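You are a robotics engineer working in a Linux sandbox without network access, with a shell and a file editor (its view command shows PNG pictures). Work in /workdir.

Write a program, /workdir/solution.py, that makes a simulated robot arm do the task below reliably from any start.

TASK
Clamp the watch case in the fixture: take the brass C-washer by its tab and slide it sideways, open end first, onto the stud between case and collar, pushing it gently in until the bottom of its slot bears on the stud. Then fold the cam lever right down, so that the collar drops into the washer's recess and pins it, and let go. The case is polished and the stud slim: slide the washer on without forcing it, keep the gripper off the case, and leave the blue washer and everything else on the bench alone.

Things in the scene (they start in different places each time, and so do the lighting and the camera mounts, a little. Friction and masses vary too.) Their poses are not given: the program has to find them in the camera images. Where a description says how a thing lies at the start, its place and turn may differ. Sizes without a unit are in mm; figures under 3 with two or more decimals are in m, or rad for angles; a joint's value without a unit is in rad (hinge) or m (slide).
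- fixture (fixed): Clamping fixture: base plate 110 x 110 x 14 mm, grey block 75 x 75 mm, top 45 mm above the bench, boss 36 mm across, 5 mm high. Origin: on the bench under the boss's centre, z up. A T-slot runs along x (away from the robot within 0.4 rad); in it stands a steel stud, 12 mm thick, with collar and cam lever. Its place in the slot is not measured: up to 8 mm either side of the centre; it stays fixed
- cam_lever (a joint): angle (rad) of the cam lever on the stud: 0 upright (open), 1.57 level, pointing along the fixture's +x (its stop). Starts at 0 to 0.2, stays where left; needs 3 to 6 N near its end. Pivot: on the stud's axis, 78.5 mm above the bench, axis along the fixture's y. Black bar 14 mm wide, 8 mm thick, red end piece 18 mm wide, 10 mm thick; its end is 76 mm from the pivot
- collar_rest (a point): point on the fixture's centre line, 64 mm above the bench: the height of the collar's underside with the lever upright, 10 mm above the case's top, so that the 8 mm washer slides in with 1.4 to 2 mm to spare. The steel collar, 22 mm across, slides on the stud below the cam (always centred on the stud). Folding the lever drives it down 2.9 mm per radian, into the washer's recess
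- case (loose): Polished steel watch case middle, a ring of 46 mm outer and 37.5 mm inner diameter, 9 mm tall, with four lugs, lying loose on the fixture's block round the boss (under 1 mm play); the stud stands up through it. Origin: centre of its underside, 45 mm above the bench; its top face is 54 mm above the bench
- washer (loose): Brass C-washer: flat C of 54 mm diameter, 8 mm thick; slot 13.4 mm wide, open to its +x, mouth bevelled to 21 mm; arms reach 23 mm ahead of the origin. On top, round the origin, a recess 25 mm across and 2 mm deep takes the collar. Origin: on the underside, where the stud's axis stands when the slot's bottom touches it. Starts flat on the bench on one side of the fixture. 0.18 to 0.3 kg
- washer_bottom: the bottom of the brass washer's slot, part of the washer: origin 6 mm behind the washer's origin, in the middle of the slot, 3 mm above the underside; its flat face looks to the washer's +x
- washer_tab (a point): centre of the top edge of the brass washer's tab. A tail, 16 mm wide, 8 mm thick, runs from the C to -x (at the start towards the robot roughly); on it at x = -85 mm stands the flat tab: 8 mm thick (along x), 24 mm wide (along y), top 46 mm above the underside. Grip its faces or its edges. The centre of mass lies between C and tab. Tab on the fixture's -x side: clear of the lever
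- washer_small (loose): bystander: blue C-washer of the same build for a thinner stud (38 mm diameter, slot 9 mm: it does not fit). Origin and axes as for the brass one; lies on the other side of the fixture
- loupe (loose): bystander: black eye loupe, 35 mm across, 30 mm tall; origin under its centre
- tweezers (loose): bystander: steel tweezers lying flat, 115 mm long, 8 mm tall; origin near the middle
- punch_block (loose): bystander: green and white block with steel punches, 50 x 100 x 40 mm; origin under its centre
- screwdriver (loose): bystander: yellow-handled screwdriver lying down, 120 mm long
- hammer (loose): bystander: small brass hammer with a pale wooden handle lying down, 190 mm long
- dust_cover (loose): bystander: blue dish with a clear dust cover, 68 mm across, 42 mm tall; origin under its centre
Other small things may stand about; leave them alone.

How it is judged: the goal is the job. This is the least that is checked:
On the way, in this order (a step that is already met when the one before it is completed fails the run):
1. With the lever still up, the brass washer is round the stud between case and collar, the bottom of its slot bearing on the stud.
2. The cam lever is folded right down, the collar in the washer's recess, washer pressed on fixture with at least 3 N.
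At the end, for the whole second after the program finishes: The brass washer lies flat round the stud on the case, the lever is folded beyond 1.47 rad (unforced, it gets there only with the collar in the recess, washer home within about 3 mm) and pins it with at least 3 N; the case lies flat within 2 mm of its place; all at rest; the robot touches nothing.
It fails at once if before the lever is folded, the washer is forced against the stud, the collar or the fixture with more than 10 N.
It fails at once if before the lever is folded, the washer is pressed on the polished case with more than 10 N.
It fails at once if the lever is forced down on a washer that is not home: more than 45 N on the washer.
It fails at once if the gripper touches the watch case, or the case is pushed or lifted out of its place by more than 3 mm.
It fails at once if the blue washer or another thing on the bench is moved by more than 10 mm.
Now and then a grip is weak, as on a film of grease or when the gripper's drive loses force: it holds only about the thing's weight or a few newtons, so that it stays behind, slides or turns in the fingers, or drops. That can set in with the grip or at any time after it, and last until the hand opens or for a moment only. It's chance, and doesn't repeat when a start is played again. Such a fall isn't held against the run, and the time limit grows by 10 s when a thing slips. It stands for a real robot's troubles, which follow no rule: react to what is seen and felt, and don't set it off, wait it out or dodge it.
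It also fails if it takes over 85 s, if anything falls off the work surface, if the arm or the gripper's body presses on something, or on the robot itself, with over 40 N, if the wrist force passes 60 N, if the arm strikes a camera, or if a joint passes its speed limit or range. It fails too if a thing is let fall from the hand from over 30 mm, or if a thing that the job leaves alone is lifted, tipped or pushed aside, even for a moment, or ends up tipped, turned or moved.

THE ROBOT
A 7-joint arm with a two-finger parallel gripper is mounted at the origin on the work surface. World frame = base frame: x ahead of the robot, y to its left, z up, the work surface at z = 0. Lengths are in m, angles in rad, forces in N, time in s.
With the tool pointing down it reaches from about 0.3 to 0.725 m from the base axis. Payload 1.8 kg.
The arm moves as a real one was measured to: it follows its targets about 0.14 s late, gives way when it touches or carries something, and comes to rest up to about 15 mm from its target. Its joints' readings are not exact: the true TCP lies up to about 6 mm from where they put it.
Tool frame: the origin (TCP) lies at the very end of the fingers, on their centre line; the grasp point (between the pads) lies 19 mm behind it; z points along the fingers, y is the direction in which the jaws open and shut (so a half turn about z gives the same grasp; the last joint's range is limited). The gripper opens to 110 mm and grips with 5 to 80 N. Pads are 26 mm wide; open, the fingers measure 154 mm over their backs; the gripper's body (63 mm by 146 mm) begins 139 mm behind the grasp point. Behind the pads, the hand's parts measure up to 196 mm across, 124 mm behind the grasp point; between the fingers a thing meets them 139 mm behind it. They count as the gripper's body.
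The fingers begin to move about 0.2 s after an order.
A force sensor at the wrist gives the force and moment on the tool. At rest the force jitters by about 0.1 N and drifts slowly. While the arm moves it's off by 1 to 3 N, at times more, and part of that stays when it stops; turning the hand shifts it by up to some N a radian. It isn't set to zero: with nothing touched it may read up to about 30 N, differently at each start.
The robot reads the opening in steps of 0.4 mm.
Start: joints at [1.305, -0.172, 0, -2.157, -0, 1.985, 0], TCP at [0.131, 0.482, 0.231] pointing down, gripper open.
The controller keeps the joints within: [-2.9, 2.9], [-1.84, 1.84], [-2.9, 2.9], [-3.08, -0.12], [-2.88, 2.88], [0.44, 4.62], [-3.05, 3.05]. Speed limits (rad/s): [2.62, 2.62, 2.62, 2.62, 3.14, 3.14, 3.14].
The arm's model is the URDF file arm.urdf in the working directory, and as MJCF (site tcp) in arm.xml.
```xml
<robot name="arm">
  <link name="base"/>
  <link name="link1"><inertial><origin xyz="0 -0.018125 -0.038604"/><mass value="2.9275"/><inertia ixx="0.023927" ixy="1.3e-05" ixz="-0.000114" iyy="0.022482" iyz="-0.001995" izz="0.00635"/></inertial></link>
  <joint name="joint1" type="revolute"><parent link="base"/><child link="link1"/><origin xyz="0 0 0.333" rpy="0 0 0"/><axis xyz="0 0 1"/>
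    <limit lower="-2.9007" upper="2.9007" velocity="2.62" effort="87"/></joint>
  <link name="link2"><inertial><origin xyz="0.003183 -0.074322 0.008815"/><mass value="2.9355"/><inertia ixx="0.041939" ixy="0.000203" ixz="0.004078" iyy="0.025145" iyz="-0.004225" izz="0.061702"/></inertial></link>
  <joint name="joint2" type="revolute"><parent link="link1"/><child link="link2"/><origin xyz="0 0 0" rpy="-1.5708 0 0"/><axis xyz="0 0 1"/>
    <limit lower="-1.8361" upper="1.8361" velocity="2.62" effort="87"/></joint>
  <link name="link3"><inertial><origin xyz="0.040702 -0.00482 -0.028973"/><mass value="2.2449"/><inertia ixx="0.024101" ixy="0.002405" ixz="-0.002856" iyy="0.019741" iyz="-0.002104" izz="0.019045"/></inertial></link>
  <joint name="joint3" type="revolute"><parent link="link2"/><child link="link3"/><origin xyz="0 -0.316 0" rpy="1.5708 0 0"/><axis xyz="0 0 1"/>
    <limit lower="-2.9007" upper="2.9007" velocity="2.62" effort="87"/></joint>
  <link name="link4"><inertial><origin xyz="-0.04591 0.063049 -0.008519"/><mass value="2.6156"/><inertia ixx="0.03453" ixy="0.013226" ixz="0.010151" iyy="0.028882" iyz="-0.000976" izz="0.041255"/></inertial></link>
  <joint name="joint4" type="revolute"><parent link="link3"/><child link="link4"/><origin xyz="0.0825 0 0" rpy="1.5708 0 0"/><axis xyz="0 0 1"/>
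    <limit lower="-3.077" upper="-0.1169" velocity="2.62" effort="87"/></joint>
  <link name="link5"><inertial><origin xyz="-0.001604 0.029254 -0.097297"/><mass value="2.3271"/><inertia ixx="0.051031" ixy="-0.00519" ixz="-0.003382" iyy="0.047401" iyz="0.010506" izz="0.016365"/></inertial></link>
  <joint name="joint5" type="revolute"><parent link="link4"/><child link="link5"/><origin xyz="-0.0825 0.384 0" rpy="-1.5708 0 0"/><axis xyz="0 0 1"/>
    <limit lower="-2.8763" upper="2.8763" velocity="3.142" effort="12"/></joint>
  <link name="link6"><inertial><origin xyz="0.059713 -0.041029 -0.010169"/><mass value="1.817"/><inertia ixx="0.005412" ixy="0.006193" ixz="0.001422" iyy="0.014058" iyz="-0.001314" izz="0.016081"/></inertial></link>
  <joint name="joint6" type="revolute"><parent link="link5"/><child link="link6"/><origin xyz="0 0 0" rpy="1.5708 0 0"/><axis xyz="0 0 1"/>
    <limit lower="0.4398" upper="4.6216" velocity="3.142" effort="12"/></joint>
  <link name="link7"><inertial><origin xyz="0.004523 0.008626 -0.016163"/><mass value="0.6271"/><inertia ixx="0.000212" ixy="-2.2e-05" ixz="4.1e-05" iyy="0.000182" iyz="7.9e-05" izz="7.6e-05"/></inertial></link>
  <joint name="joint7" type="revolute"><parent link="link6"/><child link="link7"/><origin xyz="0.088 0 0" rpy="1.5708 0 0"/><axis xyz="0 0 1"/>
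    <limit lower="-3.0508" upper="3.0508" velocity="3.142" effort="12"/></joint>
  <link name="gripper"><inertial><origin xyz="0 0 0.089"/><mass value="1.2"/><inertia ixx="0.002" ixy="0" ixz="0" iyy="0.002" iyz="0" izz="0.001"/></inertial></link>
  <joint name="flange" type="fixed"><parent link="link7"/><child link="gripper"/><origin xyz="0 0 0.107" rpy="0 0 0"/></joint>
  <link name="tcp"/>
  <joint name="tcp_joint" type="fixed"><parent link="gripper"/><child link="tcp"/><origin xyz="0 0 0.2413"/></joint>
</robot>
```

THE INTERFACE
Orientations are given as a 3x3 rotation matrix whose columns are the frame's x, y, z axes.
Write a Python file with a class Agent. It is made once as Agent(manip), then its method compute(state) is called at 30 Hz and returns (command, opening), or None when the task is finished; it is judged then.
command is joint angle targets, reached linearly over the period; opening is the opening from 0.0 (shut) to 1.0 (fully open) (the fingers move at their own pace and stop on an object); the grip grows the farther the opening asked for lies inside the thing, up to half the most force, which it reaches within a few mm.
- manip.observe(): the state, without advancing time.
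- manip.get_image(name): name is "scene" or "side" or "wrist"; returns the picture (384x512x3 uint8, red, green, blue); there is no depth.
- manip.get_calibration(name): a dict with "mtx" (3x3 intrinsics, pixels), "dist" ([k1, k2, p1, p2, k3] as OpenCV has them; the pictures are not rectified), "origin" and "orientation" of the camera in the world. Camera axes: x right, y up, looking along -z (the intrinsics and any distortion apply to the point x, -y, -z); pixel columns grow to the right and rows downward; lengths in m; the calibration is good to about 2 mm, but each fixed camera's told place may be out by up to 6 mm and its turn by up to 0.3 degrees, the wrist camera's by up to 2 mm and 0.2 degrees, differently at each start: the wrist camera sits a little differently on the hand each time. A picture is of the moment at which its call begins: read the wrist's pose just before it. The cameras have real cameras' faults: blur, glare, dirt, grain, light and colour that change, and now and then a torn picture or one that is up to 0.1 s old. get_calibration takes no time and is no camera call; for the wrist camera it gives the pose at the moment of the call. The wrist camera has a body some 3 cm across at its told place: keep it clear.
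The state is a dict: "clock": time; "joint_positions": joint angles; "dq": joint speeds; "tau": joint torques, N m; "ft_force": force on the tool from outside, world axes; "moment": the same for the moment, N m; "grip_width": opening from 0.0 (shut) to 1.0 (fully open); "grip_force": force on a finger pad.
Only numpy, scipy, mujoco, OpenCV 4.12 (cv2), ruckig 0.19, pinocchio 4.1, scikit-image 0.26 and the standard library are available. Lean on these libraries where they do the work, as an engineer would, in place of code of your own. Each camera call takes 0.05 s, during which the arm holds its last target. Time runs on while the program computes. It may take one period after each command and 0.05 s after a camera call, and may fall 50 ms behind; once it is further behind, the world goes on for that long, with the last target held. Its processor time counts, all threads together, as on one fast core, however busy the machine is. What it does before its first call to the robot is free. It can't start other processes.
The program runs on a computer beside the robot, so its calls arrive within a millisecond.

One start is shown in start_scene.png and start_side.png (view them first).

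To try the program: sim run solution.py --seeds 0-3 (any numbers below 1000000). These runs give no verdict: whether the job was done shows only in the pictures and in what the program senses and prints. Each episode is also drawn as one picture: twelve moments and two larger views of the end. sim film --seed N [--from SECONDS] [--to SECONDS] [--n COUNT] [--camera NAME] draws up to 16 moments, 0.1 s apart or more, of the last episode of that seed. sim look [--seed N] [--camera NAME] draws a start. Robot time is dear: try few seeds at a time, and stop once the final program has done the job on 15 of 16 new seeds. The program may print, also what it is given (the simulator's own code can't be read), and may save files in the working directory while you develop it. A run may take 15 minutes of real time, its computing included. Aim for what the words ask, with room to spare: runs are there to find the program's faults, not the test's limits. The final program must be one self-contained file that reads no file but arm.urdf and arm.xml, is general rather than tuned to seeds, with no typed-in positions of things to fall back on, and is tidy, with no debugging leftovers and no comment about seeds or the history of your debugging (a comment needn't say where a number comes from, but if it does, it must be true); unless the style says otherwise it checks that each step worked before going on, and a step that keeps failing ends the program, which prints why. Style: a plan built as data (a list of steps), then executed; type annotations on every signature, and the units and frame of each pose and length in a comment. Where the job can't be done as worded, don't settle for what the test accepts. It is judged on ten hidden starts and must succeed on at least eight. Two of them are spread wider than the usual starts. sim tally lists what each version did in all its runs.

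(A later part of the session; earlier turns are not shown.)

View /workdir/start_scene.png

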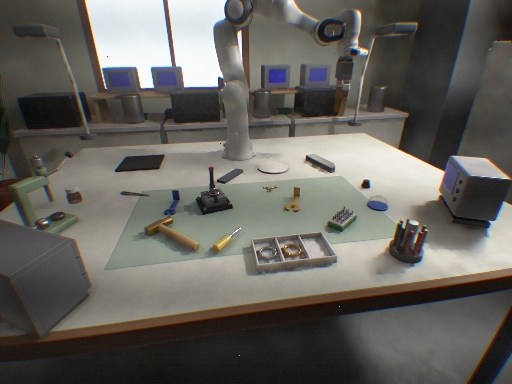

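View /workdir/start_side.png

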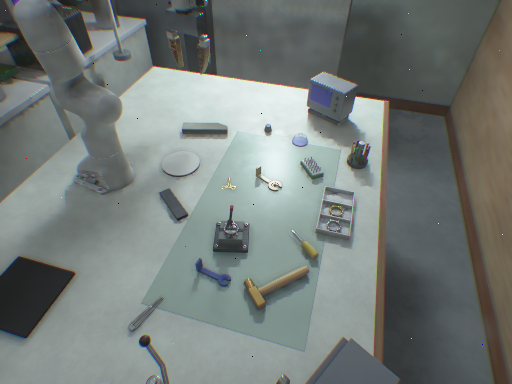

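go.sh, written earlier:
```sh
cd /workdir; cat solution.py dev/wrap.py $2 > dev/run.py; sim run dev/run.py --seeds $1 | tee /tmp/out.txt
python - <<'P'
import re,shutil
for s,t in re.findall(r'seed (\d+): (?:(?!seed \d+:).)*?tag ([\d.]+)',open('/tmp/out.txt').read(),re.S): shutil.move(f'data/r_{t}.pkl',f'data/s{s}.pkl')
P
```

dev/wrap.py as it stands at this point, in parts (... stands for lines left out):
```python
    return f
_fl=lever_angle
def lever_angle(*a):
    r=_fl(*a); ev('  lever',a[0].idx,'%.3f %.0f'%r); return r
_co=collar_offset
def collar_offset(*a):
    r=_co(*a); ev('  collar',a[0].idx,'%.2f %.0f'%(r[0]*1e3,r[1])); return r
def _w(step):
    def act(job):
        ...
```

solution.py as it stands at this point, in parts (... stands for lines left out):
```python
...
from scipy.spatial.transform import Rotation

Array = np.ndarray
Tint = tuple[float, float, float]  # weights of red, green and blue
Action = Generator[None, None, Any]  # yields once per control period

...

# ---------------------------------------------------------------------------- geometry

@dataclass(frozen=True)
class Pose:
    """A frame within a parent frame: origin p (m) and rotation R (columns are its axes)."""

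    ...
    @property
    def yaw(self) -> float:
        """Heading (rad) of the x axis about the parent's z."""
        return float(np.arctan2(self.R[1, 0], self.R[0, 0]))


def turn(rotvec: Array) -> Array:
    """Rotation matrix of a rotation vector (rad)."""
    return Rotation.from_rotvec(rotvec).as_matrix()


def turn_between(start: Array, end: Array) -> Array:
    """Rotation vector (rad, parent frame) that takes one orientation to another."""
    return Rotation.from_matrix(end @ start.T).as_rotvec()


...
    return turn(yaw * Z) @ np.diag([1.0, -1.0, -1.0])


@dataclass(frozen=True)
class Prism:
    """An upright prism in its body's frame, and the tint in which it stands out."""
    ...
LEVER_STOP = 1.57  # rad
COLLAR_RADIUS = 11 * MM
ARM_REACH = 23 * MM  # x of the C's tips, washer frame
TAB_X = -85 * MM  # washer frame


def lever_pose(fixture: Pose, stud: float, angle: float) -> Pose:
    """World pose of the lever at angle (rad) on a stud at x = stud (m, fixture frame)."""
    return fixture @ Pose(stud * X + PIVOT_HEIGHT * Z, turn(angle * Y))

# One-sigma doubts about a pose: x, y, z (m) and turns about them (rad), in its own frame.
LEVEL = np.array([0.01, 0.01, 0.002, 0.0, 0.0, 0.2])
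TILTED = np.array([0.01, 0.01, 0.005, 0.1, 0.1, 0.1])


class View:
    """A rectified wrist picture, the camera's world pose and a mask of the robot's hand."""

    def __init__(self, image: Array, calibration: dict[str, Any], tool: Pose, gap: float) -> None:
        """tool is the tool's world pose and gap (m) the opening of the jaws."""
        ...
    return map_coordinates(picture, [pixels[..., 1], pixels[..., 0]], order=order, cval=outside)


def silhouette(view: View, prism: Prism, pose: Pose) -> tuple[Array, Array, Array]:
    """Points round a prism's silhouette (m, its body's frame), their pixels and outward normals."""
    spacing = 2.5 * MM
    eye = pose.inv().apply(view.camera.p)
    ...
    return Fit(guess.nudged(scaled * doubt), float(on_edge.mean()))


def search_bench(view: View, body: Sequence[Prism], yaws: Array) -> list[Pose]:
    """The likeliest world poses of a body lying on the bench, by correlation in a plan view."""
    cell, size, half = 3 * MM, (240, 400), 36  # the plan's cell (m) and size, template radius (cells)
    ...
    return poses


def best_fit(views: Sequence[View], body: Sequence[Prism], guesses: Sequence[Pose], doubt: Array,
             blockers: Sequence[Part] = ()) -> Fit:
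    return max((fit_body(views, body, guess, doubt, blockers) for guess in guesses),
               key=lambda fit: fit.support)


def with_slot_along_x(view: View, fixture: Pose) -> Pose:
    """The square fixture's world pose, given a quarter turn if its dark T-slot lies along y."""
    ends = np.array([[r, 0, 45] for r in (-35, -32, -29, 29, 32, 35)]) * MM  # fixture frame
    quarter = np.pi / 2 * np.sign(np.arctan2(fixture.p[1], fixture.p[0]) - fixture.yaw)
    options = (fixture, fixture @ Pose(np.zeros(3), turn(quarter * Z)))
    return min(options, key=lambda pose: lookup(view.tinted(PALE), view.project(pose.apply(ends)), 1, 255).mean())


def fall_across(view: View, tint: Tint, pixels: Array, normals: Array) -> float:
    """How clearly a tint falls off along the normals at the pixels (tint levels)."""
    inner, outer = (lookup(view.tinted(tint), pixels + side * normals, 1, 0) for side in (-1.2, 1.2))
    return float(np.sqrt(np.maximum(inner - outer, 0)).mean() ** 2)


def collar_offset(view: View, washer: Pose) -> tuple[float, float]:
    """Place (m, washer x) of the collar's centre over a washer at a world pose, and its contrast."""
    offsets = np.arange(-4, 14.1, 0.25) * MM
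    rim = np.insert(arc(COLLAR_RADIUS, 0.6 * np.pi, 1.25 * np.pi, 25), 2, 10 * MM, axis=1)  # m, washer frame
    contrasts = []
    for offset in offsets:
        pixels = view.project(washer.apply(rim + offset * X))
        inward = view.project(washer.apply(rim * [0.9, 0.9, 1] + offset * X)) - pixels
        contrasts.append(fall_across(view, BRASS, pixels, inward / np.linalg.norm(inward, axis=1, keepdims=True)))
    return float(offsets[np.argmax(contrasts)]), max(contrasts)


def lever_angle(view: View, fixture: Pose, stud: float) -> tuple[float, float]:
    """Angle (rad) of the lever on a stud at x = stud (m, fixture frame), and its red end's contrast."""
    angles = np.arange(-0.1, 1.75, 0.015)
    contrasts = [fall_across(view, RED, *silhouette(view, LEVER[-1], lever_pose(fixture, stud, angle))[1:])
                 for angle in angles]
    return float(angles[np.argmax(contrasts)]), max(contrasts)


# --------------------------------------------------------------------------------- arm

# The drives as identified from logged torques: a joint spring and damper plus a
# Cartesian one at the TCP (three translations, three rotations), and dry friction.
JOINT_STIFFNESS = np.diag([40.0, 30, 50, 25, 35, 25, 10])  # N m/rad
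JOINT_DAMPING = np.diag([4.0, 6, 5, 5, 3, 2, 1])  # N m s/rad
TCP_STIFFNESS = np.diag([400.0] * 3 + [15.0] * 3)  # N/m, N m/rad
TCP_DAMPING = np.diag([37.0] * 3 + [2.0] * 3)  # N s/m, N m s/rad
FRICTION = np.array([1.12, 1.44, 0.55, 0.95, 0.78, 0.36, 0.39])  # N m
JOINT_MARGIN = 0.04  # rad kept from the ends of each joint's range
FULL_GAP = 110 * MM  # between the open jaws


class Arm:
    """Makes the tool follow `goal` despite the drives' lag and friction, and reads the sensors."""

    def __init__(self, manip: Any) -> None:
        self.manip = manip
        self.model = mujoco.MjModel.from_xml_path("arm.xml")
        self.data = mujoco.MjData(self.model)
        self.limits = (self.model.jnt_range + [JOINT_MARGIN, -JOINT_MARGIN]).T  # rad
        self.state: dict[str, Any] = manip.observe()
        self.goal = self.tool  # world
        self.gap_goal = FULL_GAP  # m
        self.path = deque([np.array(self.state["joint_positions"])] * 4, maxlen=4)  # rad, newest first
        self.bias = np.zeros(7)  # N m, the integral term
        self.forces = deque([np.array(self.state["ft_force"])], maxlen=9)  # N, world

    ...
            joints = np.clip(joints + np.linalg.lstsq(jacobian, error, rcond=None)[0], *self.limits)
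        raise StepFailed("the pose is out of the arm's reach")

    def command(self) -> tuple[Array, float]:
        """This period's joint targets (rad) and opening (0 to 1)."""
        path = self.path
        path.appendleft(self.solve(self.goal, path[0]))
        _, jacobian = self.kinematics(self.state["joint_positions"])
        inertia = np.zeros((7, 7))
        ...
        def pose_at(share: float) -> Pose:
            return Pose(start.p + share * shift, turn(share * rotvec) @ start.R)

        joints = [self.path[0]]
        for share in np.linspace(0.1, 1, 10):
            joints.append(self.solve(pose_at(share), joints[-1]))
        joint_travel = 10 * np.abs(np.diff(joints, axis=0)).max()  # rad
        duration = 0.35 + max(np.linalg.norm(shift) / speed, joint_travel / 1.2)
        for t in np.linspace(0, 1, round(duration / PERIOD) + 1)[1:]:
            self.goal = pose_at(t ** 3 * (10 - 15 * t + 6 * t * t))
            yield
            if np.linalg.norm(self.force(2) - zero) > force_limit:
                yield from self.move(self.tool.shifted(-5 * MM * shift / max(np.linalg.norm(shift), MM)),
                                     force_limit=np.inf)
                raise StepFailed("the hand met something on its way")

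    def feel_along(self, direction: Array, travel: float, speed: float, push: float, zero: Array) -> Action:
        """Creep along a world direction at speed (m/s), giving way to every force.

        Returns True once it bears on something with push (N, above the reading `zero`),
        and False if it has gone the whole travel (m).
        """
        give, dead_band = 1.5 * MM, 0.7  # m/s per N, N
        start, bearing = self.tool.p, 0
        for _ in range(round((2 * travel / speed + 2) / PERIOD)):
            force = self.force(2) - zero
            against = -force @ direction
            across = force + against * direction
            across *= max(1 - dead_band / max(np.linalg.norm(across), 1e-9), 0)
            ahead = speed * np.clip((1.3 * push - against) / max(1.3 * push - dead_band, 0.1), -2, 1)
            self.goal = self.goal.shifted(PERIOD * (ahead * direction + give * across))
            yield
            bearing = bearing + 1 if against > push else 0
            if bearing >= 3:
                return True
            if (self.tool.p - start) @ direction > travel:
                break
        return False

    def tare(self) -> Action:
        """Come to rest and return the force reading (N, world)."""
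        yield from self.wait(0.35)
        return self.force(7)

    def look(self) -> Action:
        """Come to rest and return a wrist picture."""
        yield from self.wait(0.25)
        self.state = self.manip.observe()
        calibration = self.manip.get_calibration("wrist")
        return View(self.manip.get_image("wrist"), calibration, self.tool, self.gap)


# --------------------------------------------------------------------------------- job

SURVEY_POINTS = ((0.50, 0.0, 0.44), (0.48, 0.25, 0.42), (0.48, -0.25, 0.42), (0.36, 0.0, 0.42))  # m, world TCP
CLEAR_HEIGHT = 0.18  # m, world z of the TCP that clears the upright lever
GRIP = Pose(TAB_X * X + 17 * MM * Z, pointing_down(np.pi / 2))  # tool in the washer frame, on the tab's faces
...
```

```bash
cd /workdir; python - <<'E'
s=open('solution.py').read()
def rep(a,b):
    global s
    assert s.count(a)==1,(a,s.count(a)); s=s.replace(a,b)
def between(a,b,new):
    global s
    i=s.index(a); j=s.index(b,i) if b else len(s); s=s[:i]+new+s[j:]

rep('''        return float(np.arctan2(self.R[1, 0], self.R[0, 0]))
''','''        return float(np.arctan2(self.R[1, 0], self.R[0, 0]))

    @property
    def tilt(self) -> float:
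        """Angle (rad) between the z axis and the parent's."""
        return float(np.arccos(np.clip(self.R[2, 2], -1, 1)))

    def levelled(self) -> Pose:
        """The level frame with this origin and heading."""
        return Pose(self.p, turn(self.yaw * Z))
''')

between('@dataclass(frozen=True)\nclass Edges:','def search_bench','''def visible_outlines(view: View, parts: Sequence[Part], blockers: Sequence[Part]) -> list[Outline]:
    """The silhouette of each part, less what the hand, the blockers or the other parts hide."""
    covers = [view.cover(*part) for part in parts]
    blocked = view.hidden.copy()
    for blocker in blockers:
        blocked |= cv2.dilate(view.cover(*blocker), np.ones((5, 5), np.uint8))
    outlines = []
    for index, (prism, pose) in enumerate(parts):
        masked = blocked.copy()
        for other, (neighbour, _) in enumerate(parts):
            if other > index or neighbour.tint == prism.tint:
                masked |= covers[other]
        points, pixels, normals = silhouette(view, prism, pose)
        seen = ((lookup(masked, pixels + 2 * normals, 0, 1) == 0)
                & (lookup(blocked, pixels - 2 * normals, 0, 1) == 0))
        outlines.append((points[seen], pixels[seen], normals[seen]))
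    return outlines


def edge_evidence(view: View, tint: Tint, pixels: Array, normals: Array) -> Array:
    """Root of a tint's fall along the normal at each pixel; the root keeps glints from dominating."""
    inner, outer = (lookup(view.tinted(tint), pixels + side * normals, 1, 0) for side in (-1.2, 1.2))
    return np.sqrt(np.maximum(inner - outer, 0))


def roughly_aligned(views: Sequence[View], body: Sequence[Prism], guess: Pose,
                    blockers: Sequence[Part]) -> Pose:
    """The guess (world) moved horizontally to where the body's silhouette best meets edges."""
    steps = np.arange(-21, 21.1, 1.5) * MM
    shifts = np.array([(x, y, 0.0) for x in steps for y in steps])  # m, world
    scores = np.zeros(len(shifts))
    for view in views:
        for prism, (points, _, normals) in zip(body, visible_outlines(view, placed(body, guess), blockers)):
            pixels = view.project(guess.apply(points[::2]) + shifts[:, None])
            clear = lookup(view.hidden, pixels, 0, 1) == 0
            scores += np.sum(clear * edge_evidence(view, prism.tint, pixels, normals[::2]), 1)
    return guess.shifted(shifts[np.argmax(scores)])


@dataclass(frozen=True)
class Edges:
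    """Silhouette points of a body and the picture edges that were matched to them."""

    points: Array  # m, the body's frame
    pixels: Array
    normals: Array
    strength: Array  # tint levels per pixel


def match_edges(view: View, parts: Sequence[Part], blockers: Sequence[Part], reach: float) -> Edges:
    """For each visible silhouette point, the steepest fall of its tint within reach (pixels)."""
    steps = np.arange(-reach - 1, reach + 1.1, 0.5)
    matches = []
    for (prism, _), (points, pixels, normals) in zip(parts, visible_outlines(view, parts, blockers)):
        across = pixels[:, None] + steps[:, None] * normals[:, None]
        profile = lookup(view.tinted(prism.tint), across, 1, np.nan)
        fall = np.nan_to_num(profile[:, :-2] - profile[:, 2:])
        peak = 1 + np.argmax(fall[:, 1:-1], 1)
        before, at, after = (fall[np.arange(len(fall)), peak + k] for k in (-1, 0, 1))
        subpixel = np.clip((after - before) / np.maximum(2 * at - before - after, 1e-6), -1, 1) / 4
        matches.append((points, pixels + (steps[peak + 1] + subpixel)[:, None] * normals, normals, at))
    return Edges(*map(np.concatenate, zip(*matches)))


@dataclass(frozen=True)
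class Fit:
    """A body's estimated pose and how well the pictures bear it out."""

    pose: Pose  # world
    support: float  # share of the visible silhouette that lies on a picture edge


def fit_body(views: Sequence[View], body: Sequence[Prism], guess: Pose, doubt: Array,
             blockers: Sequence[Part]) -> Fit:
    """Refine a body's world pose until its silhouette lies on the edges in the views."""
    start = roughly_aligned(views, body, guess, blockers)

    def misses(scaled: Array, matched: list[Edges]) -> Array:
        pose = start.nudged(scaled * doubt)
        return np.concatenate([np.sum((view.project(pose.apply(e.points)) - e.pixels) * e.normals, 1)
                               for view, e in zip(views, matched)])

    def residuals(scaled: Array, matched: list[Edges], weights: Array) -> Array:
        return np.r_[weights * misses(scaled, matched), scaled]

    scaled = np.zeros(6)
    for reach in (6, 5, 3, 2.5):
        parts = placed(body, start.nudged(scaled * doubt))
        matched = [match_edges(view, parts, blockers, reach) for view in views]
        strength = np.concatenate([e.strength for e in matched])
        if len(strength) < 40:
            return Fit(guess, 0.0)
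        scaled = least_squares(residuals, scaled, args=(matched, np.clip(strength / 6, 0, 1)),
                               loss="cauchy", f_scale=reach / 4, max_nfev=6, ftol=1e-3).x
    on_edge = (np.abs(misses(scaled, matched)) < 1.0) & (strength > 2.0)
    return Fit(start.nudged(scaled * doubt), float(on_edge.mean()))


''')
rep("def silhouette(view: View, prism: Prism, pose: Pose) -> tuple[Array, Array, Array]:\n    \"\"\"Points round a prism's silhouette (m, its body's frame), their pixels and outward normals.\"\"\"",
    "def silhouette(view: View, prism: Prism, pose: Pose) -> Outline:\n    \"\"\"Evenly spaced points round the silhouette of a prism whose body is at a world pose.\"\"\"")
rep("Tint = tuple","Outline = tuple[Array, Array, Array]  # points (m, a body's frame), their pixels and outward normals\nTint = tuple")

between('def best_fit(','# --------------------------------------------------------------------------------- arm','''def best_fit(views: Sequence[View], body: Sequence[Prism], guesses: Sequence[Pose], doubt: Array,
             blockers: Sequence[Part]) -> Fit | None:
    """The best fit from several guessed world poses, if any is good."""
    best = Fit(guesses[0], 0.0)
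    for guess in guesses:
        fit = fit_body(views, body, guess, doubt, blockers)
        if fit.support > best.support:
            best = fit
        if best.support > SURE_SUPPORT:
            break
    return best if best.support > GOOD_SUPPORT else None


def find_fixture(view: View) -> Pose | None:
    """World pose of the fixture, if it is anywhere in the view."""
    fit = best_fit([view], FIXTURE, search_bench(view, FIXTURE, np.arange(-0.78, 0.78, 0.13)), LEVEL, ())
    if fit is None:
        return None
    # The outline is square; of its axes, x is the one along the dark T-slot.
    slot = np.array([[x, 0, 45] for x in (-35, -32, -29, 29, 32, 35)]) * MM  # m, fixture frame
    quarter = np.copysign(np.pi / 2, np.arctan2(fit.pose.p[1], fit.pose.p[0]) - fit.pose.yaw)
    options = (fit.pose, fit.pose @ Pose(np.zeros(3), turn(quarter * Z)))
    shades = [lookup(view.tinted(PALE), view.project(pose.apply(slot)), 1, 255).mean() for pose in options]
    return view.settle(options[np.argmin(shades)], 0.0, CASE_TOP)


def find_washer(views: Sequence[View], fixture: Pose, blockers: Sequence[Part]) -> Pose | None:
    """World pose of the brass washer: flat on the bench, propped up on something or on the stud."""
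    guesses = []
    for flat in search_bench(views[0], WASHER, np.arange(-np.pi, np.pi, 0.13)):
        for lean in (0.0, 0.25, 0.5):  # rad, with the tail's end on the bench
            raised = views[0].settle(flat, -TAB_X * np.sin(lean), 4 * MM)
            guesses.append(raised @ Pose(np.zeros(3), turn(-lean * Y)))
    guesses.append(fixture @ TIPPED_ON_CASE)
    fit = best_fit(views, WASHER, guesses, TILTED, blockers)
    return None if fit is None else fit.pose


def collar_offset(view: View, washer: Pose) -> float:
    """Place (m, washer x) of the collar's centre over the washer at a world pose; inf if unseen."""
    offsets = np.arange(-4, 14.1, 0.25) * MM
    rim = np.insert(arc(COLLAR_RADIUS, 0.6 * np.pi, 1.25 * np.pi, 25), 2, 10 * MM, axis=1)  # m, washer frame
    pixels, inner = (view.project(washer.apply(rim * [scale, scale, 1] + np.outer(offsets, X)[:, None]))
                     for scale in (1.0, 0.9))
    inward = (inner - pixels) / np.linalg.norm(inner - pixels, axis=2, keepdims=True)
    scores = edge_evidence(view, BRASS, pixels, inward).mean(1)
    return float(offsets[np.argmax(scores)]) if scores.max() > CLEAR_EVIDENCE else np.inf


def lever_angle(view: View, fixture: Pose, stud: float) -> float | None:
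    """Angle (rad) of the lever on a stud at x = stud (m, fixture frame), if its red end is seen."""
    angles = np.arange(-0.1, 1.75, 0.015)
    outlines = (silhouette(view, LEVER[-1], lever_pose(fixture, stud, angle)) for angle in angles)
    scores = [edge_evidence(view, RED, pixels, normals).mean() for _, pixels, normals in outlines]
    return float(angles[np.argmax(scores)]) if max(scores) > CLEAR_EVIDENCE else None


''')
rep("TILTED = np.array([0.01, 0.01, 0.005, 0.1, 0.1, 0.1])\n","""TILTED = np.array([0.01, 0.01, 0.005, 0.1, 0.1, 0.1])

GOOD_SUPPORT = 0.6  # a fit above this is believed
SURE_SUPPORT = 0.9  # a fit above this ends the search
CLEAR_EVIDENCE = 3.0  # mean edge evidence above which an outline counts as seen
""")
rep("TAB_X = -85 * MM  # washer frame\n","""TAB_X = -85 * MM  # washer frame
# The washer in the fixture frame, let go on the stud: its tail sinks until the collar holds the C.
TIPPED_ON_CASE = Pose((CASE_TOP + 2 * MM) * Z, turn(-0.12 * Y))
""")

# arm
rep('''        self.gap_goal = FULL_GAP  # m
        self.path = deque([np.array(self.state["joint_positions"])] * 4, maxlen=4)  # rad, newest first
''','''        self.joint_goal = np.array(self.state["joint_positions"])  # rad
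        self.gap_goal = FULL_GAP  # m
        self.path = deque([self.joint_goal] * 4, maxlen=4)  # rad, the joint goals, newest first
''')
rep('''    def command(self)''','''    def aim(self, goal: Pose) -> None:
        """Set this period's goal for the tool (world)."""
        self.joint_goal = self.solve(goal, self.joint_goal)
        self.goal = goal

    def command(self)''')
rep("path.appendleft(self.solve(self.goal, path[0]))","path.appendleft(self.joint_goal)")
rep("joints = [self.path[0]]","joints = [self.joint_goal]")
rep("self.goal = pose_at(t ** 3 * (10 - 15 * t + 6 * t * t))","self.aim(pose_at(t ** 3 * (10 - 15 * t + 6 * t * t)))")
rep('''                yield from self.move(self.tool.shifted(-5 * MM * shift / max(np.linalg.norm(shift), MM)),
                                     force_limit=np.inf)
''','''                back = -5 * MM * shift / max(np.linalg.norm(shift), MM)
                yield from self.move(self.tool.shifted(back), force_limit=np.inf)
''')
between('    def feel_along(','    def tare(','''    def feel_along(self, direction: Array, travel: float, speed: float, push: float, zero: Array) -> Action:
        """Creep along a world direction at speed (m/s), giving way a little to forces across it.

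        Returns True once it bears on something with push (N, above the reading `zero`),
        and False if it has gone the whole travel (m).
        """
        give, dead_band, leeway = 1.5 * MM, 0.7, 4.5 * MM  # m/s per N, N, m
        line, start = self.goal, self.tool.p
        ahead, aside, bearing = 0.0, np.zeros(3), 0  # m, m (world), periods
        for _ in range(round((2 * travel / speed + 2) / PERIOD)):
            force = self.force(2) - zero
            against = -force @ direction
            across = force + against * direction
            aside += PERIOD * give * across * (1 - dead_band / max(np.linalg.norm(across), dead_band))
            aside *= leeway / max(np.linalg.norm(aside), leeway)
            ahead += PERIOD * speed * np.clip((1.3 * push - against) / (1.3 * push - dead_band), -2, 1)
            self.aim(line.shifted(ahead * direction + aside))
            yield
            bearing = bearing + 1 if against > push else 0
            if bearing >= 3:
                return True
            if (self.tool.p - start) @ direction > travel:
                break
        return False

    def jaws(self, gap: float, seconds: float) -> Action:
        """Take the jaws to gap (m) over a time (s), and wait for the fingers to follow."""
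        for value in np.linspace(self.gap, gap, round(seconds / PERIOD) + 1)[1:]:
            self.gap_goal = value
            yield
        yield from self.wait(0.35)

''')
between('SURVEY_POINTS =',None,'''# Places of the TCP (m, world), tool pointing down, from which the wrist camera overlooks the bench.
SURVEY_POINTS = ((0.50, 0.0, 0.44), (0.48, 0.25, 0.42), (0.48, -0.25, 0.42), (0.36, 0.0, 0.42))
# Places of the TCP (m, frame of the washer as if it lay on the bench) for a stereo pair of it.
STEREO_POINTS = ((-0.06, -0.11, 0.20), (-0.06, -0.03, 0.18))
CLEAR_HEIGHT = 0.18  # m, world z of the TCP that clears the upright lever
WATCH_HEIGHT = 0.13  # m, world z of the TCP above the seated washer's tab, to look at the clamp
NEAREST_REACH = 0.29  # m, of the TCP from the base axis at the case's height
GRIP = Pose(TAB_X * X + 17 * MM * Z, pointing_down(np.pi / 2))  # tool in the washer frame, on the tab's faces
OPEN_GAP = 34 * MM  # of the jaws round the tab's faces
FIRM_GRIP = 20.0  # N on a pad
CARRY_HEIGHT = CASE_TOP + 8 * MM  # world z of the washer's underside
STAGING_X = -70 * MM  # fixture x of the washer's origin before it goes over the case
PASSING_Y = 80 * MM  # fixture y of the washer's origin beyond which it is clear of the stud
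TOUCH_X = -16.5 * MM - ARM_REACH  # fixture x of it with the C's tips over the case, short of the collar
STUD_RANGE = 8 * MM  # fixture x, either side of the origin
HOVER = 0.7 * MM  # of the washer above the case while it slides
SEATING_PUSH = 3.0  # N, of the slot's bottom on the stud
HOME_OFFSET = 3 * MM  # washer x of the collar as seen: at most this when the washer is home
PUSH_POINT = np.array([-6, 0, 65]) * MM  # lever frame: the fingertips on the red end's back
PUSH_LEAN = 0.26  # rad, of the fingers towards the fixture's +x
STOP_FORCE = 11.0  # N on the lever that means it is on its stop
FOLDED = 1.47  # rad


class Job:
    """What is known about the scene, and the conditions and actions that PLAN strings together."""

    def __init__(self, arm: Arm) -> None:
        self.arm = arm
        self.fixture: Pose | None = None  # world
        self.washer: Pose | None = None  # world, where it was last known to be
        self.free_spot: Pose | None = None  # world, where the washer first lay
        self.held: Pose | None = None  # the washer in the tool frame, from the last grip
        self.on_stud = False  # the washer lies round the stud by itself
        self.home = False  # and the slot's bottom is at the stud
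        self.stud = 0.0  # m, fixture x
        self.lever = 0.1  # rad; until it is measured, the middle of its starting range

    # Conditions

    def holding(self) -> bool:
        return self.held is not None and self.arm.gap > 3 * MM

    def empty_handed(self) -> bool:
        return not self.holding()

    def washer_unknown(self) -> bool:
        return self.washer is None

    def washer_askew(self) -> bool:
        return self.empty_handed() and not self.on_stud and self.washer.tilt > 0.07

    def washer_off_stud(self) -> bool:
        return not self.on_stud

    def washer_short(self) -> bool:
        return not self.home

    # Helpers

    def lever_parts(self) -> list[Part]:
        return placed((CAM, *LEVER), lever_pose(self.fixture, self.stud, self.lever))

    def in_fixture(self, pose: Pose) -> Array:
        """Origin (m, fixture frame) of a world pose."""
        return self.fixture.inv().apply(pose.p)

    def on_centre_line(self, x: float, z: float) -> Pose:
        """World pose of a washer lined up with the T-slot at x, z (m, fixture frame)."""
        return self.fixture @ Pose(x * X + z * Z)

    def staging_x(self) -> float:
        """STAGING_X (m, fixture frame), or less far back if the hand would come too near the base."""
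        room = np.linalg.norm(self.fixture.p) + TAB_X - NEAREST_REACH
        return float(np.clip(-room, STAGING_X, TOUCH_X - 8 * MM))

    def travel(self, target: Pose) -> Action:
        """Take the empty hand to a world pose, passing above everything on the bench."""
        arm = self.arm
        if np.linalg.norm((target.p - arm.goal.p)[:2]) > 20 * MM:
            if arm.goal.p[2] < CLEAR_HEIGHT - MM:
                yield from arm.move(arm.goal.at_height(CLEAR_HEIGHT), speed=0.2)
            if target.p[2] < CLEAR_HEIGHT - MM:
                yield from arm.move(target.at_height(CLEAR_HEIGHT))
        yield from arm.move(target)

    def bring(self, target: Pose, speed: float, force_limit: float) -> Action:
        """Move the held washer straight to a world pose at speed (m/s), within a force limit (N)."""
        self.washer = self.arm.tool @ self.held
        yield from self.arm.move(target @ self.held.inv(), speed, force_limit)
        if not self.holding():
            raise StepFailed("the washer has left the hand")
        self.washer = target

    def bring_round(self, target: Pose) -> Action:
        """Carry the washer to a world pose, going round the stud on its -x side."""
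        ends = [self.in_fixture(pose) for pose in (self.arm.goal @ self.held, target)]
        sides = [np.clip(end[1], -PASSING_Y, PASSING_Y) for end in ends]
        for end, side in zip(ends, sides):
            if sides[0] != sides[1] and end[0] > self.staging_x() + 5 * MM:
                corner = self.fixture @ Pose(np.array([self.staging_x(), side, CARRY_HEIGHT]))
                yield from self.bring(corner, 0.2, 8.0)
        yield from self.bring(target, 0.2, 8.0)

    def sight(self, body: Sequence[Prism], guess: Pose, doubt: Array, blockers: Sequence[Part]) -> Action:
        """Return a body's world pose and the picture that showed it, taking up to three."""
        for _ in range(3):
            view = yield from self.arm.look()
            fit = best_fit([view], body, [guess], doubt, blockers)
            if fit is not None:
                return fit.pose, view
        raise StepFailed(f"the {'washer' if body is WASHER else 'fixture'} is not seen where it should be")

    def sight_level_washer(self, guess: Pose) -> Action:
        """Return the world pose of the washer, taken to be as high and as level as the guess."""
        pose, view = yield from self.sight(WASHER, guess, LEVEL, ())
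        return view.settle(pose, guess.p[2], 4 * MM)

    def sight_fixture(self) -> Action:
        """Measure the fixture anew from where the hand is; return the picture."""
        blockers = self.lever_parts() + placed(WASHER, self.washer)
        pose, view = yield from self.sight(FIXTURE, self.fixture, LEVEL, blockers)
        self.fixture = view.settle(pose, 0.0, CASE_TOP)
        return view

    def sight_seat(self, guess: Pose) -> Action:
        """Measure the washer on the case from a guess (world); return the collar's offset (m, washer x)."""
        for _ in range(2):
            pose, view = yield from self.sight(WASHER, guess, TILTED, self.lever_parts())
            offset = collar_offset(view, pose)
            if offset <= HOME_OFFSET:
                break
        self.washer = view.settle(pose, guess.p[2], 4 * MM)
        return offset

    def check_grip(self) -> Action:
        """Feel and see that the washer sits in the hand as it did, and update `held`."""
        if self.arm.state["grip_force"] < FIRM_GRIP:
            raise StepFailed("the grip has gone weak")
        expected = self.arm.tool @ self.held
        self.washer = yield from self.sight_level_washer(expected)
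        shift = (expected.inv() @ self.washer).p
        if abs(shift[0]) > 1.5 * MM or abs(shift[1]) > 3 * MM:
            raise StepFailed("the washer has slipped in the fingers")
        self.held = self.arm.tool.inv() @ self.washer

    def close_on(self, thickness: float) -> Action:
        """Shut the jaws gently on the tab, which is thickness (m) across, and check the grip."""
        arm = self.arm
        yield from arm.jaws(thickness + 2 * MM, 0.1)
        yield from arm.jaws(0.0, 0.1)
        if abs(arm.gap - thickness) > 4.5 * MM or arm.state["grip_force"] < FIRM_GRIP:
            raise StepFailed("the fingers have no firm hold of the tab")

    def open_up(self) -> Action:
        """Open the jaws slowly, so that the washer settles where it is."""
        self.held = None
        yield from self.arm.jaws(self.arm.gap + 27 * MM, 0.8)

    def feel_in(self, zero: Array) -> Action:
        """From above the case, feel for its top, then slide in just clear of it; zero is in N, world."""
        arm = self.arm
        if not (yield from arm.feel_along(-Z, 14 * MM, 5 * MM, 1.2, zero)):
            raise StepFailed("the case's top was not felt")
        yield from arm.move(arm.goal.at_height(arm.tool.p[2] + HOVER))
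        yield from arm.wait(0.2)
        travel = STUD_RANGE + 5 * MM - TOUCH_X
        if not (yield from arm.feel_along(self.fixture.R[:, 0], travel, 8 * MM, SEATING_PUSH, zero)):
            raise StepFailed("the stud was not felt")
        yield from arm.wait(0.2)
        yield from arm.move(arm.tool)

    # Actions

    def survey(self) -> Action:
        """Find the fixture and the brass washer from high above the bench."""
        self.arm.gap_goal = OPEN_GAP
        views = []
        for point in SURVEY_POINTS:
            yield from self.travel(Pose(np.array(point), pointing_down(0.0)))
            views.append((yield from self.arm.look()))
            self.fixture = self.fixture or find_fixture(views[-1])
            while self.fixture is not None and views:
                self.washer = find_washer([views.pop()], self.fixture, self.lever_parts())
                if self.washer is not None:
                    return
        raise StepFailed(f"the {'fixture' if self.fixture is None else 'brass washer'} is nowhere to be seen")

    def inspect(self) -> Action:
        """Measure how the washer lies from two places close above it."""
        arm = self.arm
        expected, self.washer = self.washer.levelled().at_height(0.0), None
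        if arm.gap_goal < OPEN_GAP - 5 * MM:
            yield from self.open_up()
        self.held = None
        views = []
        for point in STEREO_POINTS:
            yield from self.travel(expected @ Pose(np.array(point), GRIP.R))
            views.append((yield from arm.look()))
        self.washer = find_washer(views, self.fixture, self.lever_parts())
        if self.washer is None:
            raise StepFailed("the washer is not near its last known place")
        x, y, z = self.in_fixture(self.washer)
        self.on_stud = z > CASE_TOP - 6 * MM and np.hypot(x, y) < 30 * MM
        self.free_spot = self.free_spot or self.washer.levelled().at_height(0.0)

    def lift_askew(self) -> Action:
        """Lift a washer that is propped up on something by its tab's edges, which suit any lean."""
        arm = self.arm
        jaw_axis = -self.washer.R[:, 1]
        along = np.cross(jaw_axis, -Z) / np.linalg.norm(np.cross(jaw_axis, -Z))
        fingers = np.cross(along, jaw_axis)
        grip = Pose(self.washer.apply(TAB_X * X + 32 * MM * Z) + 12 * MM * fingers,
                    np.c_[along, jaw_axis, fingers])  # world
        arm.gap_goal = 46 * MM
        yield from self.travel(grip.shifted(-45 * MM * fingers))
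        yield from arm.move(grip, speed=0.05, force_limit=6.0)
        yield from self.close_on(24 * MM)
        self.held = arm.tool.inv() @ self.washer
        yield from self.bring(self.washer.shifted(30 * MM * Z - 15 * MM * along), 0.05, 8.0)
        yield from self.bring(self.washer.levelled().at_height(CARRY_HEIGHT), 0.05, 8.0)

    def put_down(self) -> Action:
        """Lay the washer on the bench where it first lay, to take a fresh grip."""
        arm = self.arm
        yield from self.bring_round(self.free_spot.at_height(CARRY_HEIGHT))
        zero = yield from arm.tare()
        yield from arm.feel_along(-Z, CARRY_HEIGHT, 25 * MM, 4.0, zero)
        yield from arm.move(arm.tool)
        self.washer = self.free_spot
        yield from self.open_up()
        yield from arm.move(arm.goal.shifted(-45 * MM * arm.goal.R[:, 2]), speed=0.1)
        yield from arm.move(arm.goal.at_height(CLEAR_HEIGHT))

    def grasp(self) -> Action:
        """Grip the faces of the tab of the washer lying flat on the bench."""
        arm = self.arm
        arm.gap_goal = OPEN_GAP
        flat = self.washer.levelled().at_height(0.0)
        yield from self.travel((flat @ GRIP).shifted(55 * MM * Z))
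        self.washer = yield from self.sight_level_washer(flat)
        yield from arm.move((self.washer @ GRIP).shifted(38 * MM * Z))
        yield from arm.move(self.washer @ GRIP, speed=0.05, force_limit=6.0)
        yield from self.close_on(8 * MM)
        self.washer = yield from self.sight_level_washer(self.washer)
        self.held = arm.tool.inv() @ self.washer

    def carry(self) -> Action:
        """Lift the washer and bring it to the fixture's -x side."""
        yield from self.bring(self.washer.at_height(CARRY_HEIGHT), 0.1, 8.0)
        yield from self.check_grip()
        yield from self.bring_round(self.on_centre_line(self.staging_x(), CARRY_HEIGHT))

    def align(self) -> Action:
        """Measure washer and fixture from the same place, so that the arm's errors cancel."""
        yield from self.check_grip()
        yield from self.sight_fixture()

    def slide_on(self) -> Action:
        """Slide the washer onto the stud until its slot's bottom bears; back out if it doesn't get home."""
        arm = self.arm
        hanging = arm.force(7)
        yield from self.bring(self.on_centre_line(TOUCH_X, CARRY_HEIGHT), 0.04, 5.0)
        zero = yield from arm.tare()
        if zero[2] - hanging[2] > 1.2:  # the case already bears the washer
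            zero = hanging
        try:
            yield from self.feel_in(zero)
            self.washer = (arm.tool @ self.held).at_height(CASE_TOP)
            self.stud = float(np.clip(self.in_fixture(self.washer)[0], -STUD_RANGE, STUD_RANGE))
            if (yield from self.sight_seat(self.washer)) > HOME_OFFSET:
                raise StepFailed("the washer stopped short of the stud")
        except StepFailed:
            if self.holding():
                travel = self.in_fixture(arm.tool @ self.held)[0] - TOUCH_X + 3 * MM
                yield from arm.feel_along(-self.fixture.R[:, 0], travel, 15 * MM, 5.0, zero)
                yield from self.bring(self.on_centre_line(self.staging_x(), CARRY_HEIGHT), 0.04, 5.0)
            raise

    def let_go(self) -> Action:
        """Release the washer on the stud and lift the fingers off its tab."""
        yield from self.open_up()
        yield from self.arm.move(self.arm.goal.at_height(WATCH_HEIGHT), speed=0.1, force_limit=6.0)
        self.washer = self.washer @ TIPPED_ON_CASE.at_height(2 * MM)
        self.on_stud = True

    def check_seat(self) -> Action:
        """See whether the washer, lying by itself, is home."""
        yield from self.travel((self.washer.levelled() @ GRIP).at_height(WATCH_HEIGHT))
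        self.home = (yield from self.sight_seat(self.washer)) <= HOME_OFFSET

    def push_home(self) -> Action:
        """Straddle the tab and push it with the rear finger until the slot's bottom bears on the stud."""
        arm = self.arm
        level = self.washer.levelled()
        forward = level.R[:, 0]
        straddle = Pose(self.washer.apply(TAB_X * X + 27 * MM * Z), (level @ GRIP).R)  # world
        yield from arm.move(straddle.at_height(WATCH_HEIGHT))
        yield from arm.move(straddle, speed=0.05, force_limit=5.0)
        zero = yield from arm.tare()
        bears = yield from arm.feel_along(forward, 50 * MM, 8 * MM, SEATING_PUSH + 1, zero)
        pushed = max((arm.tool.p - straddle.p) @ forward - 13 * MM, 0.0)
        yield from arm.move(arm.tool.shifted(-13 * MM * forward), speed=0.02)
        yield from arm.move(arm.goal.at_height(WATCH_HEIGHT), speed=0.1, force_limit=6.0)
        offset = yield from self.sight_seat(self.washer.shifted(pushed * forward))
        if not bears or offset > HOME_OFFSET + MM:
            raise StepFailed("the washer will not go home")
        self.home = True

    def fold(self) -> Action:
        """Push the lever round its arc with the shut fingers until it is on its stop."""
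        arm = self.arm
        arm.gap_goal = 0.0
        self.stud = float(self.in_fixture(self.washer)[0])
        hand = self.fixture.R @ turn(-PUSH_LEAN * Y) @ GRIP.R
        angle, rate = self.lever - 0.3, 0.0  # rad, rad/s
        yield from arm.move(Pose(lever_pose(self.fixture, self.stud, angle).apply(PUSH_POINT), hand), speed=0.15)
        zero = yield from arm.tare()
        while angle < LEVER_STOP + 0.2:
            rate += np.clip((0.5 if angle < 1.35 else 0.15) - rate, -0.05, 0.05)
            angle += rate * PERIOD
            lever = lever_pose(self.fixture, self.stud, angle)
            arm.aim(Pose(lever.apply(PUSH_POINT), hand))
            yield
            if (zero - arm.force(2)) @ lever.R[:, 0] > STOP_FORCE:
                break
        self.lever = min(angle, LEVER_STOP)
        yield from arm.move(arm.goal.at_height(CLEAR_HEIGHT), speed=0.15, force_limit=np.inf)

    def check_clamp(self) -> Action:
        """With the hand well clear, see that the lever is right down."""
        self.washer = self.on_centre_line(self.stud, CASE_TOP)
        yield from self.arm.move((self.washer @ GRIP).at_height(CLEAR_HEIGHT))
        for _ in range(2):
            view = yield from self.sight_fixture()
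            angle = lever_angle(view, self.fixture, self.stud)
            if angle is not None and angle > FOLDED:
                return
        if angle is None:
            raise StepFailed("the lever's end is not seen")
        self.lever = angle
        raise StepFailed(f"the lever is only at {angle:.2f} rad")


@dataclass(frozen=True)
class Step:
    """One entry of the plan."""

    name: str
    action: Callable[[Job], Action]  # raises StepFailed if its check does not pass
    when: Callable[[Job], bool] | None  # the step is skipped unless this holds
    retry_from: str  # where the plan resumes if the step fails


PLAN = [
    Step("survey", Job.survey, Job.washer_unknown, "survey"),
    Step("inspect", Job.inspect, Job.empty_handed, "survey"),
    Step("lift askew washer", Job.lift_askew, Job.washer_askew, "inspect"),
    Step("put down", Job.put_down, Job.holding, "inspect"),
    Step("grasp", Job.grasp, Job.washer_off_stud, "inspect"),
    Step("carry", Job.carry, Job.washer_off_stud, "inspect"),
    Step("align", Job.align, Job.washer_off_stud, "inspect"),
    Step("slide on", Job.slide_on, Job.washer_off_stud, "align"),
    Step("let go", Job.let_go, Job.washer_off_stud, "inspect"),
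    Step("check seat", Job.check_seat, None, "inspect"),
    Step("push home", Job.push_home, Job.washer_short, "inspect"),
    Step("fold", Job.fold, None, "fold"),
    Step("check clamp", Job.check_clamp, None, "fold"),
]
MAX_FAILURES = 3  # of one step


def execute(plan: Sequence[Step], job: Job) -> Action:
    """Run the plan's steps in order, going back after a failure and giving up if it recurs."""
    names = [step.name for step in plan]
    failures: Counter[str] = Counter()
    index = 0
    while index < len(plan):
        step = plan[index]
        index += 1
        if step.when is not None and not step.when(job):
            continue
        try:
            yield from step.action(job)
        except StepFailed as failure:
            failures[step.name] += 1
            if failures[step.name] >= MAX_FAILURES:
                print(f"Giving up: '{step.name}' failed {MAX_FAILURES} times, at last because {failure}.")
                return
            print(f"{job.arm.state['clock']:.1f} s: '{step.name}' failed because {failure}; going back.")
            index = names.index(step.retry_from)
    print("Done: the washer is home and the lever is down.")


class Agent:
    """Advances the plan by one control period per call."""

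    def __init__(self, manip: Any) -> None:
        cv2.setNumThreads(1)
        self.arm = Arm(manip)
        self.job = Job(self.arm)
        self.run = execute(PLAN, self.job)

    def compute(self, state: dict[str, Any]) -> tuple[Array, float] | None:
        """Joint targets (rad) and opening (0 to 1), or None when the plan has ended."""
        self.arm.sense(state)
        try:
            next(self.run)
        except StopIteration:
            return None
        return self.arm.command()
''')
open('solution.py','w').write(s)
w=open('dev/wrap.py').read()
w=w.replace("'%.3f %.0f'%r","r").replace("'%.2f %.0f'%(r[0]*1e3,r[1])","'%.2f'%(r*1e3)").replace("'recover'","'inspect'")
open('dev/wrap.py','w').write(w)
E
sed -i "s/'recover'/'inspect'/g; s/let_go/let go/" dev/sum.py dev/show.py
bash dev/go.sh 1 | grep -v -e drawn -e printed -e tag; python dev/show.py 1
```

View /tmp/y.png

```text
seed 1: ran (51.47 s, 1.0 s of it while the program computed)
  peaks (forces smoothed over 0.04 s; joint_speed as a share of its limit): {'wrist_N': 4.32, 'joint_speed': 0.55}
    15.9 s: 'align' failed because the fixture is not seen where it should be; going back.
    33.0 s: 'align' failed because the fixture is not seen where it should be; going back.
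    Giving up: 'align' failed 3 times, at last because the fixture is not seen where it should be.
1 run
  0.0 survey stud 0.0 gap 110.0
  2.8   fit 0 F 0.88 [488.  117.4  -1. ] d [ 2.  -0.4 -1. ] rpy [ 0.   0.  20.5]
  2.8   fit 0 W 0.92 [648.1 293.  -14.3] d [  5.6  10.  -14.3] rpy [ 2.3 -2.7 15.4]
  2.8 inspect stud 0.0 gap 33.9
  6.3   fit 2 W 0.90 [644.2 278.3   2.5] d [-0.2  2.4  2.5] rpy [ 0.  -0.  16.2]
  6.3 grasp stud 0.0 gap 33.9
  8.2   fit 3 W 0.89 [644.7 276.    1.5] d [-0.2 -2.3  1.5] rpy [ 0.   0.  16.5]
 10.9   fit 4 W 0.87 [645.2 275.3   0.2] d [-0.1 -0.4  0.2] rpy [ 0.   0.  17.1]
 10.9 carry stud 0.0 gap 5.9
 12.2   fit 5 W 0.86 [645.  275.8  60.8] d [ 0.   0.2 -0.1] rpy [ 0.   0.  17.3]
 14.7 align stud 0.0 gap 5.9
 14.9   fit 6 W 0.87 [421.1  92.8  66.8] d [-0.3  0.7  4.7] rpy [ 0.   0.1 20.1]
 15.2   fit 7 F 0.56 [480.8 102.   -1.4] d [-12.2 -11.6  -1.4] rpy [ 0.   0.  19.8]
 15.6   fit 8 F 0.53 [476.  104.9   7.6] d [-15.7  -7.2   7.6] rpy [ 0.   0.  19.7]
 15.9   fit 9 F 0.53 [476.  105.    7.6] d [-15.6  -7.2   7.6] rpy [ 0.   0.  19.6]
 15.9   FAIL the fixture is not seen where it should be
 15.9 put down stud 0.0 gap 5.9
 24.3 grasp stud 0.0 gap 32.7
 25.3   fit 10 W 0.87 [643.3 279.5   1.5] d [-0.5  1.4  1.5] rpy [ 0.   0.  16.1]
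 28.0   fit 11 W 0.89 [643.7 278.9   0.4] d [-0.1 -0.3  0.4] rpy [ 0.   0.  16.7]
 28.0 carry stud 0.0 gap 5.9
 29.3   fit 12 W 0.83 [643.6 279.5  60.6] d [ 0.1  0.1 -0.3] rpy [ 0.   0.  16.7]
 31.8 align stud 0.0 gap 5.9
 32.0   fit 13 W 0.92 [421.1  92.9  66.8] d [-0.3  0.9  4.6] rpy [ 0.   0.1 20.1]
 32.4   fit 14 F 0.58 [480.8 102.1  -1.3] d [-12.1 -11.6  -1.3] rpy [ 0.  0. 20.]
 32.7   fit 15 F 0.51 [476.5 105.2   7.7] d [-15.1  -7.2   7.7] rpy [ 0.   0.  19.7]
 33.0   fit 16 F 0.52 [476.5 105.    7.5] d [-15.2  -7.3   7.5] rpy [ 0.   0.  19.4]
 33.0   FAIL the fixture is not seen where it should be
 33.0 put down stud 0.0 gap 5.9
 41.5 grasp stud 0.0 gap 32.7
 42.4   fit 17 W 0.88 [643.3 279.5   1.5] d [-0.5  1.4  1.5] rpy [ 0.   0.  16.4]
 45.1   fit 18 W 0.83 [643.9 278.8   0.1] d [-0.1 -0.5  0.1] rpy [ 0.  0. 17.]
 45.1 carry stud 0.0 gap 5.9
 46.4   fit 19 W 0.86 [643.6 279.3  60.8] d [ 0.1  0.2 -0. ] rpy [ 0.   0.  17.3]
 48.9 align stud 0.0 gap 5.9
 49.2   fit 20 W 0.86 [421.   93.2  66.7] d [-0.4  0.5  4.6] rpy [ 0.   0.1 20.1]
 49.5   fit 21 F 0.46 [475.6 104.6   7. ] d [-16.2  -7.4   7. ] rpy [ 0.   0.  19.4]
 49.8   fit 22 F 0.50 [475.9 104.9   7.5] d [-15.8  -7.2   7.5] rpy [ 0.   0.  19.8]
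 50.1   fit 23 F 0.50 [475.9 104.9   7.6] d [-15.8  -7.2   7.6] rpy [ 0.   0.  19.7]
 50.1   FAIL the fixture is not seen where it should be
```

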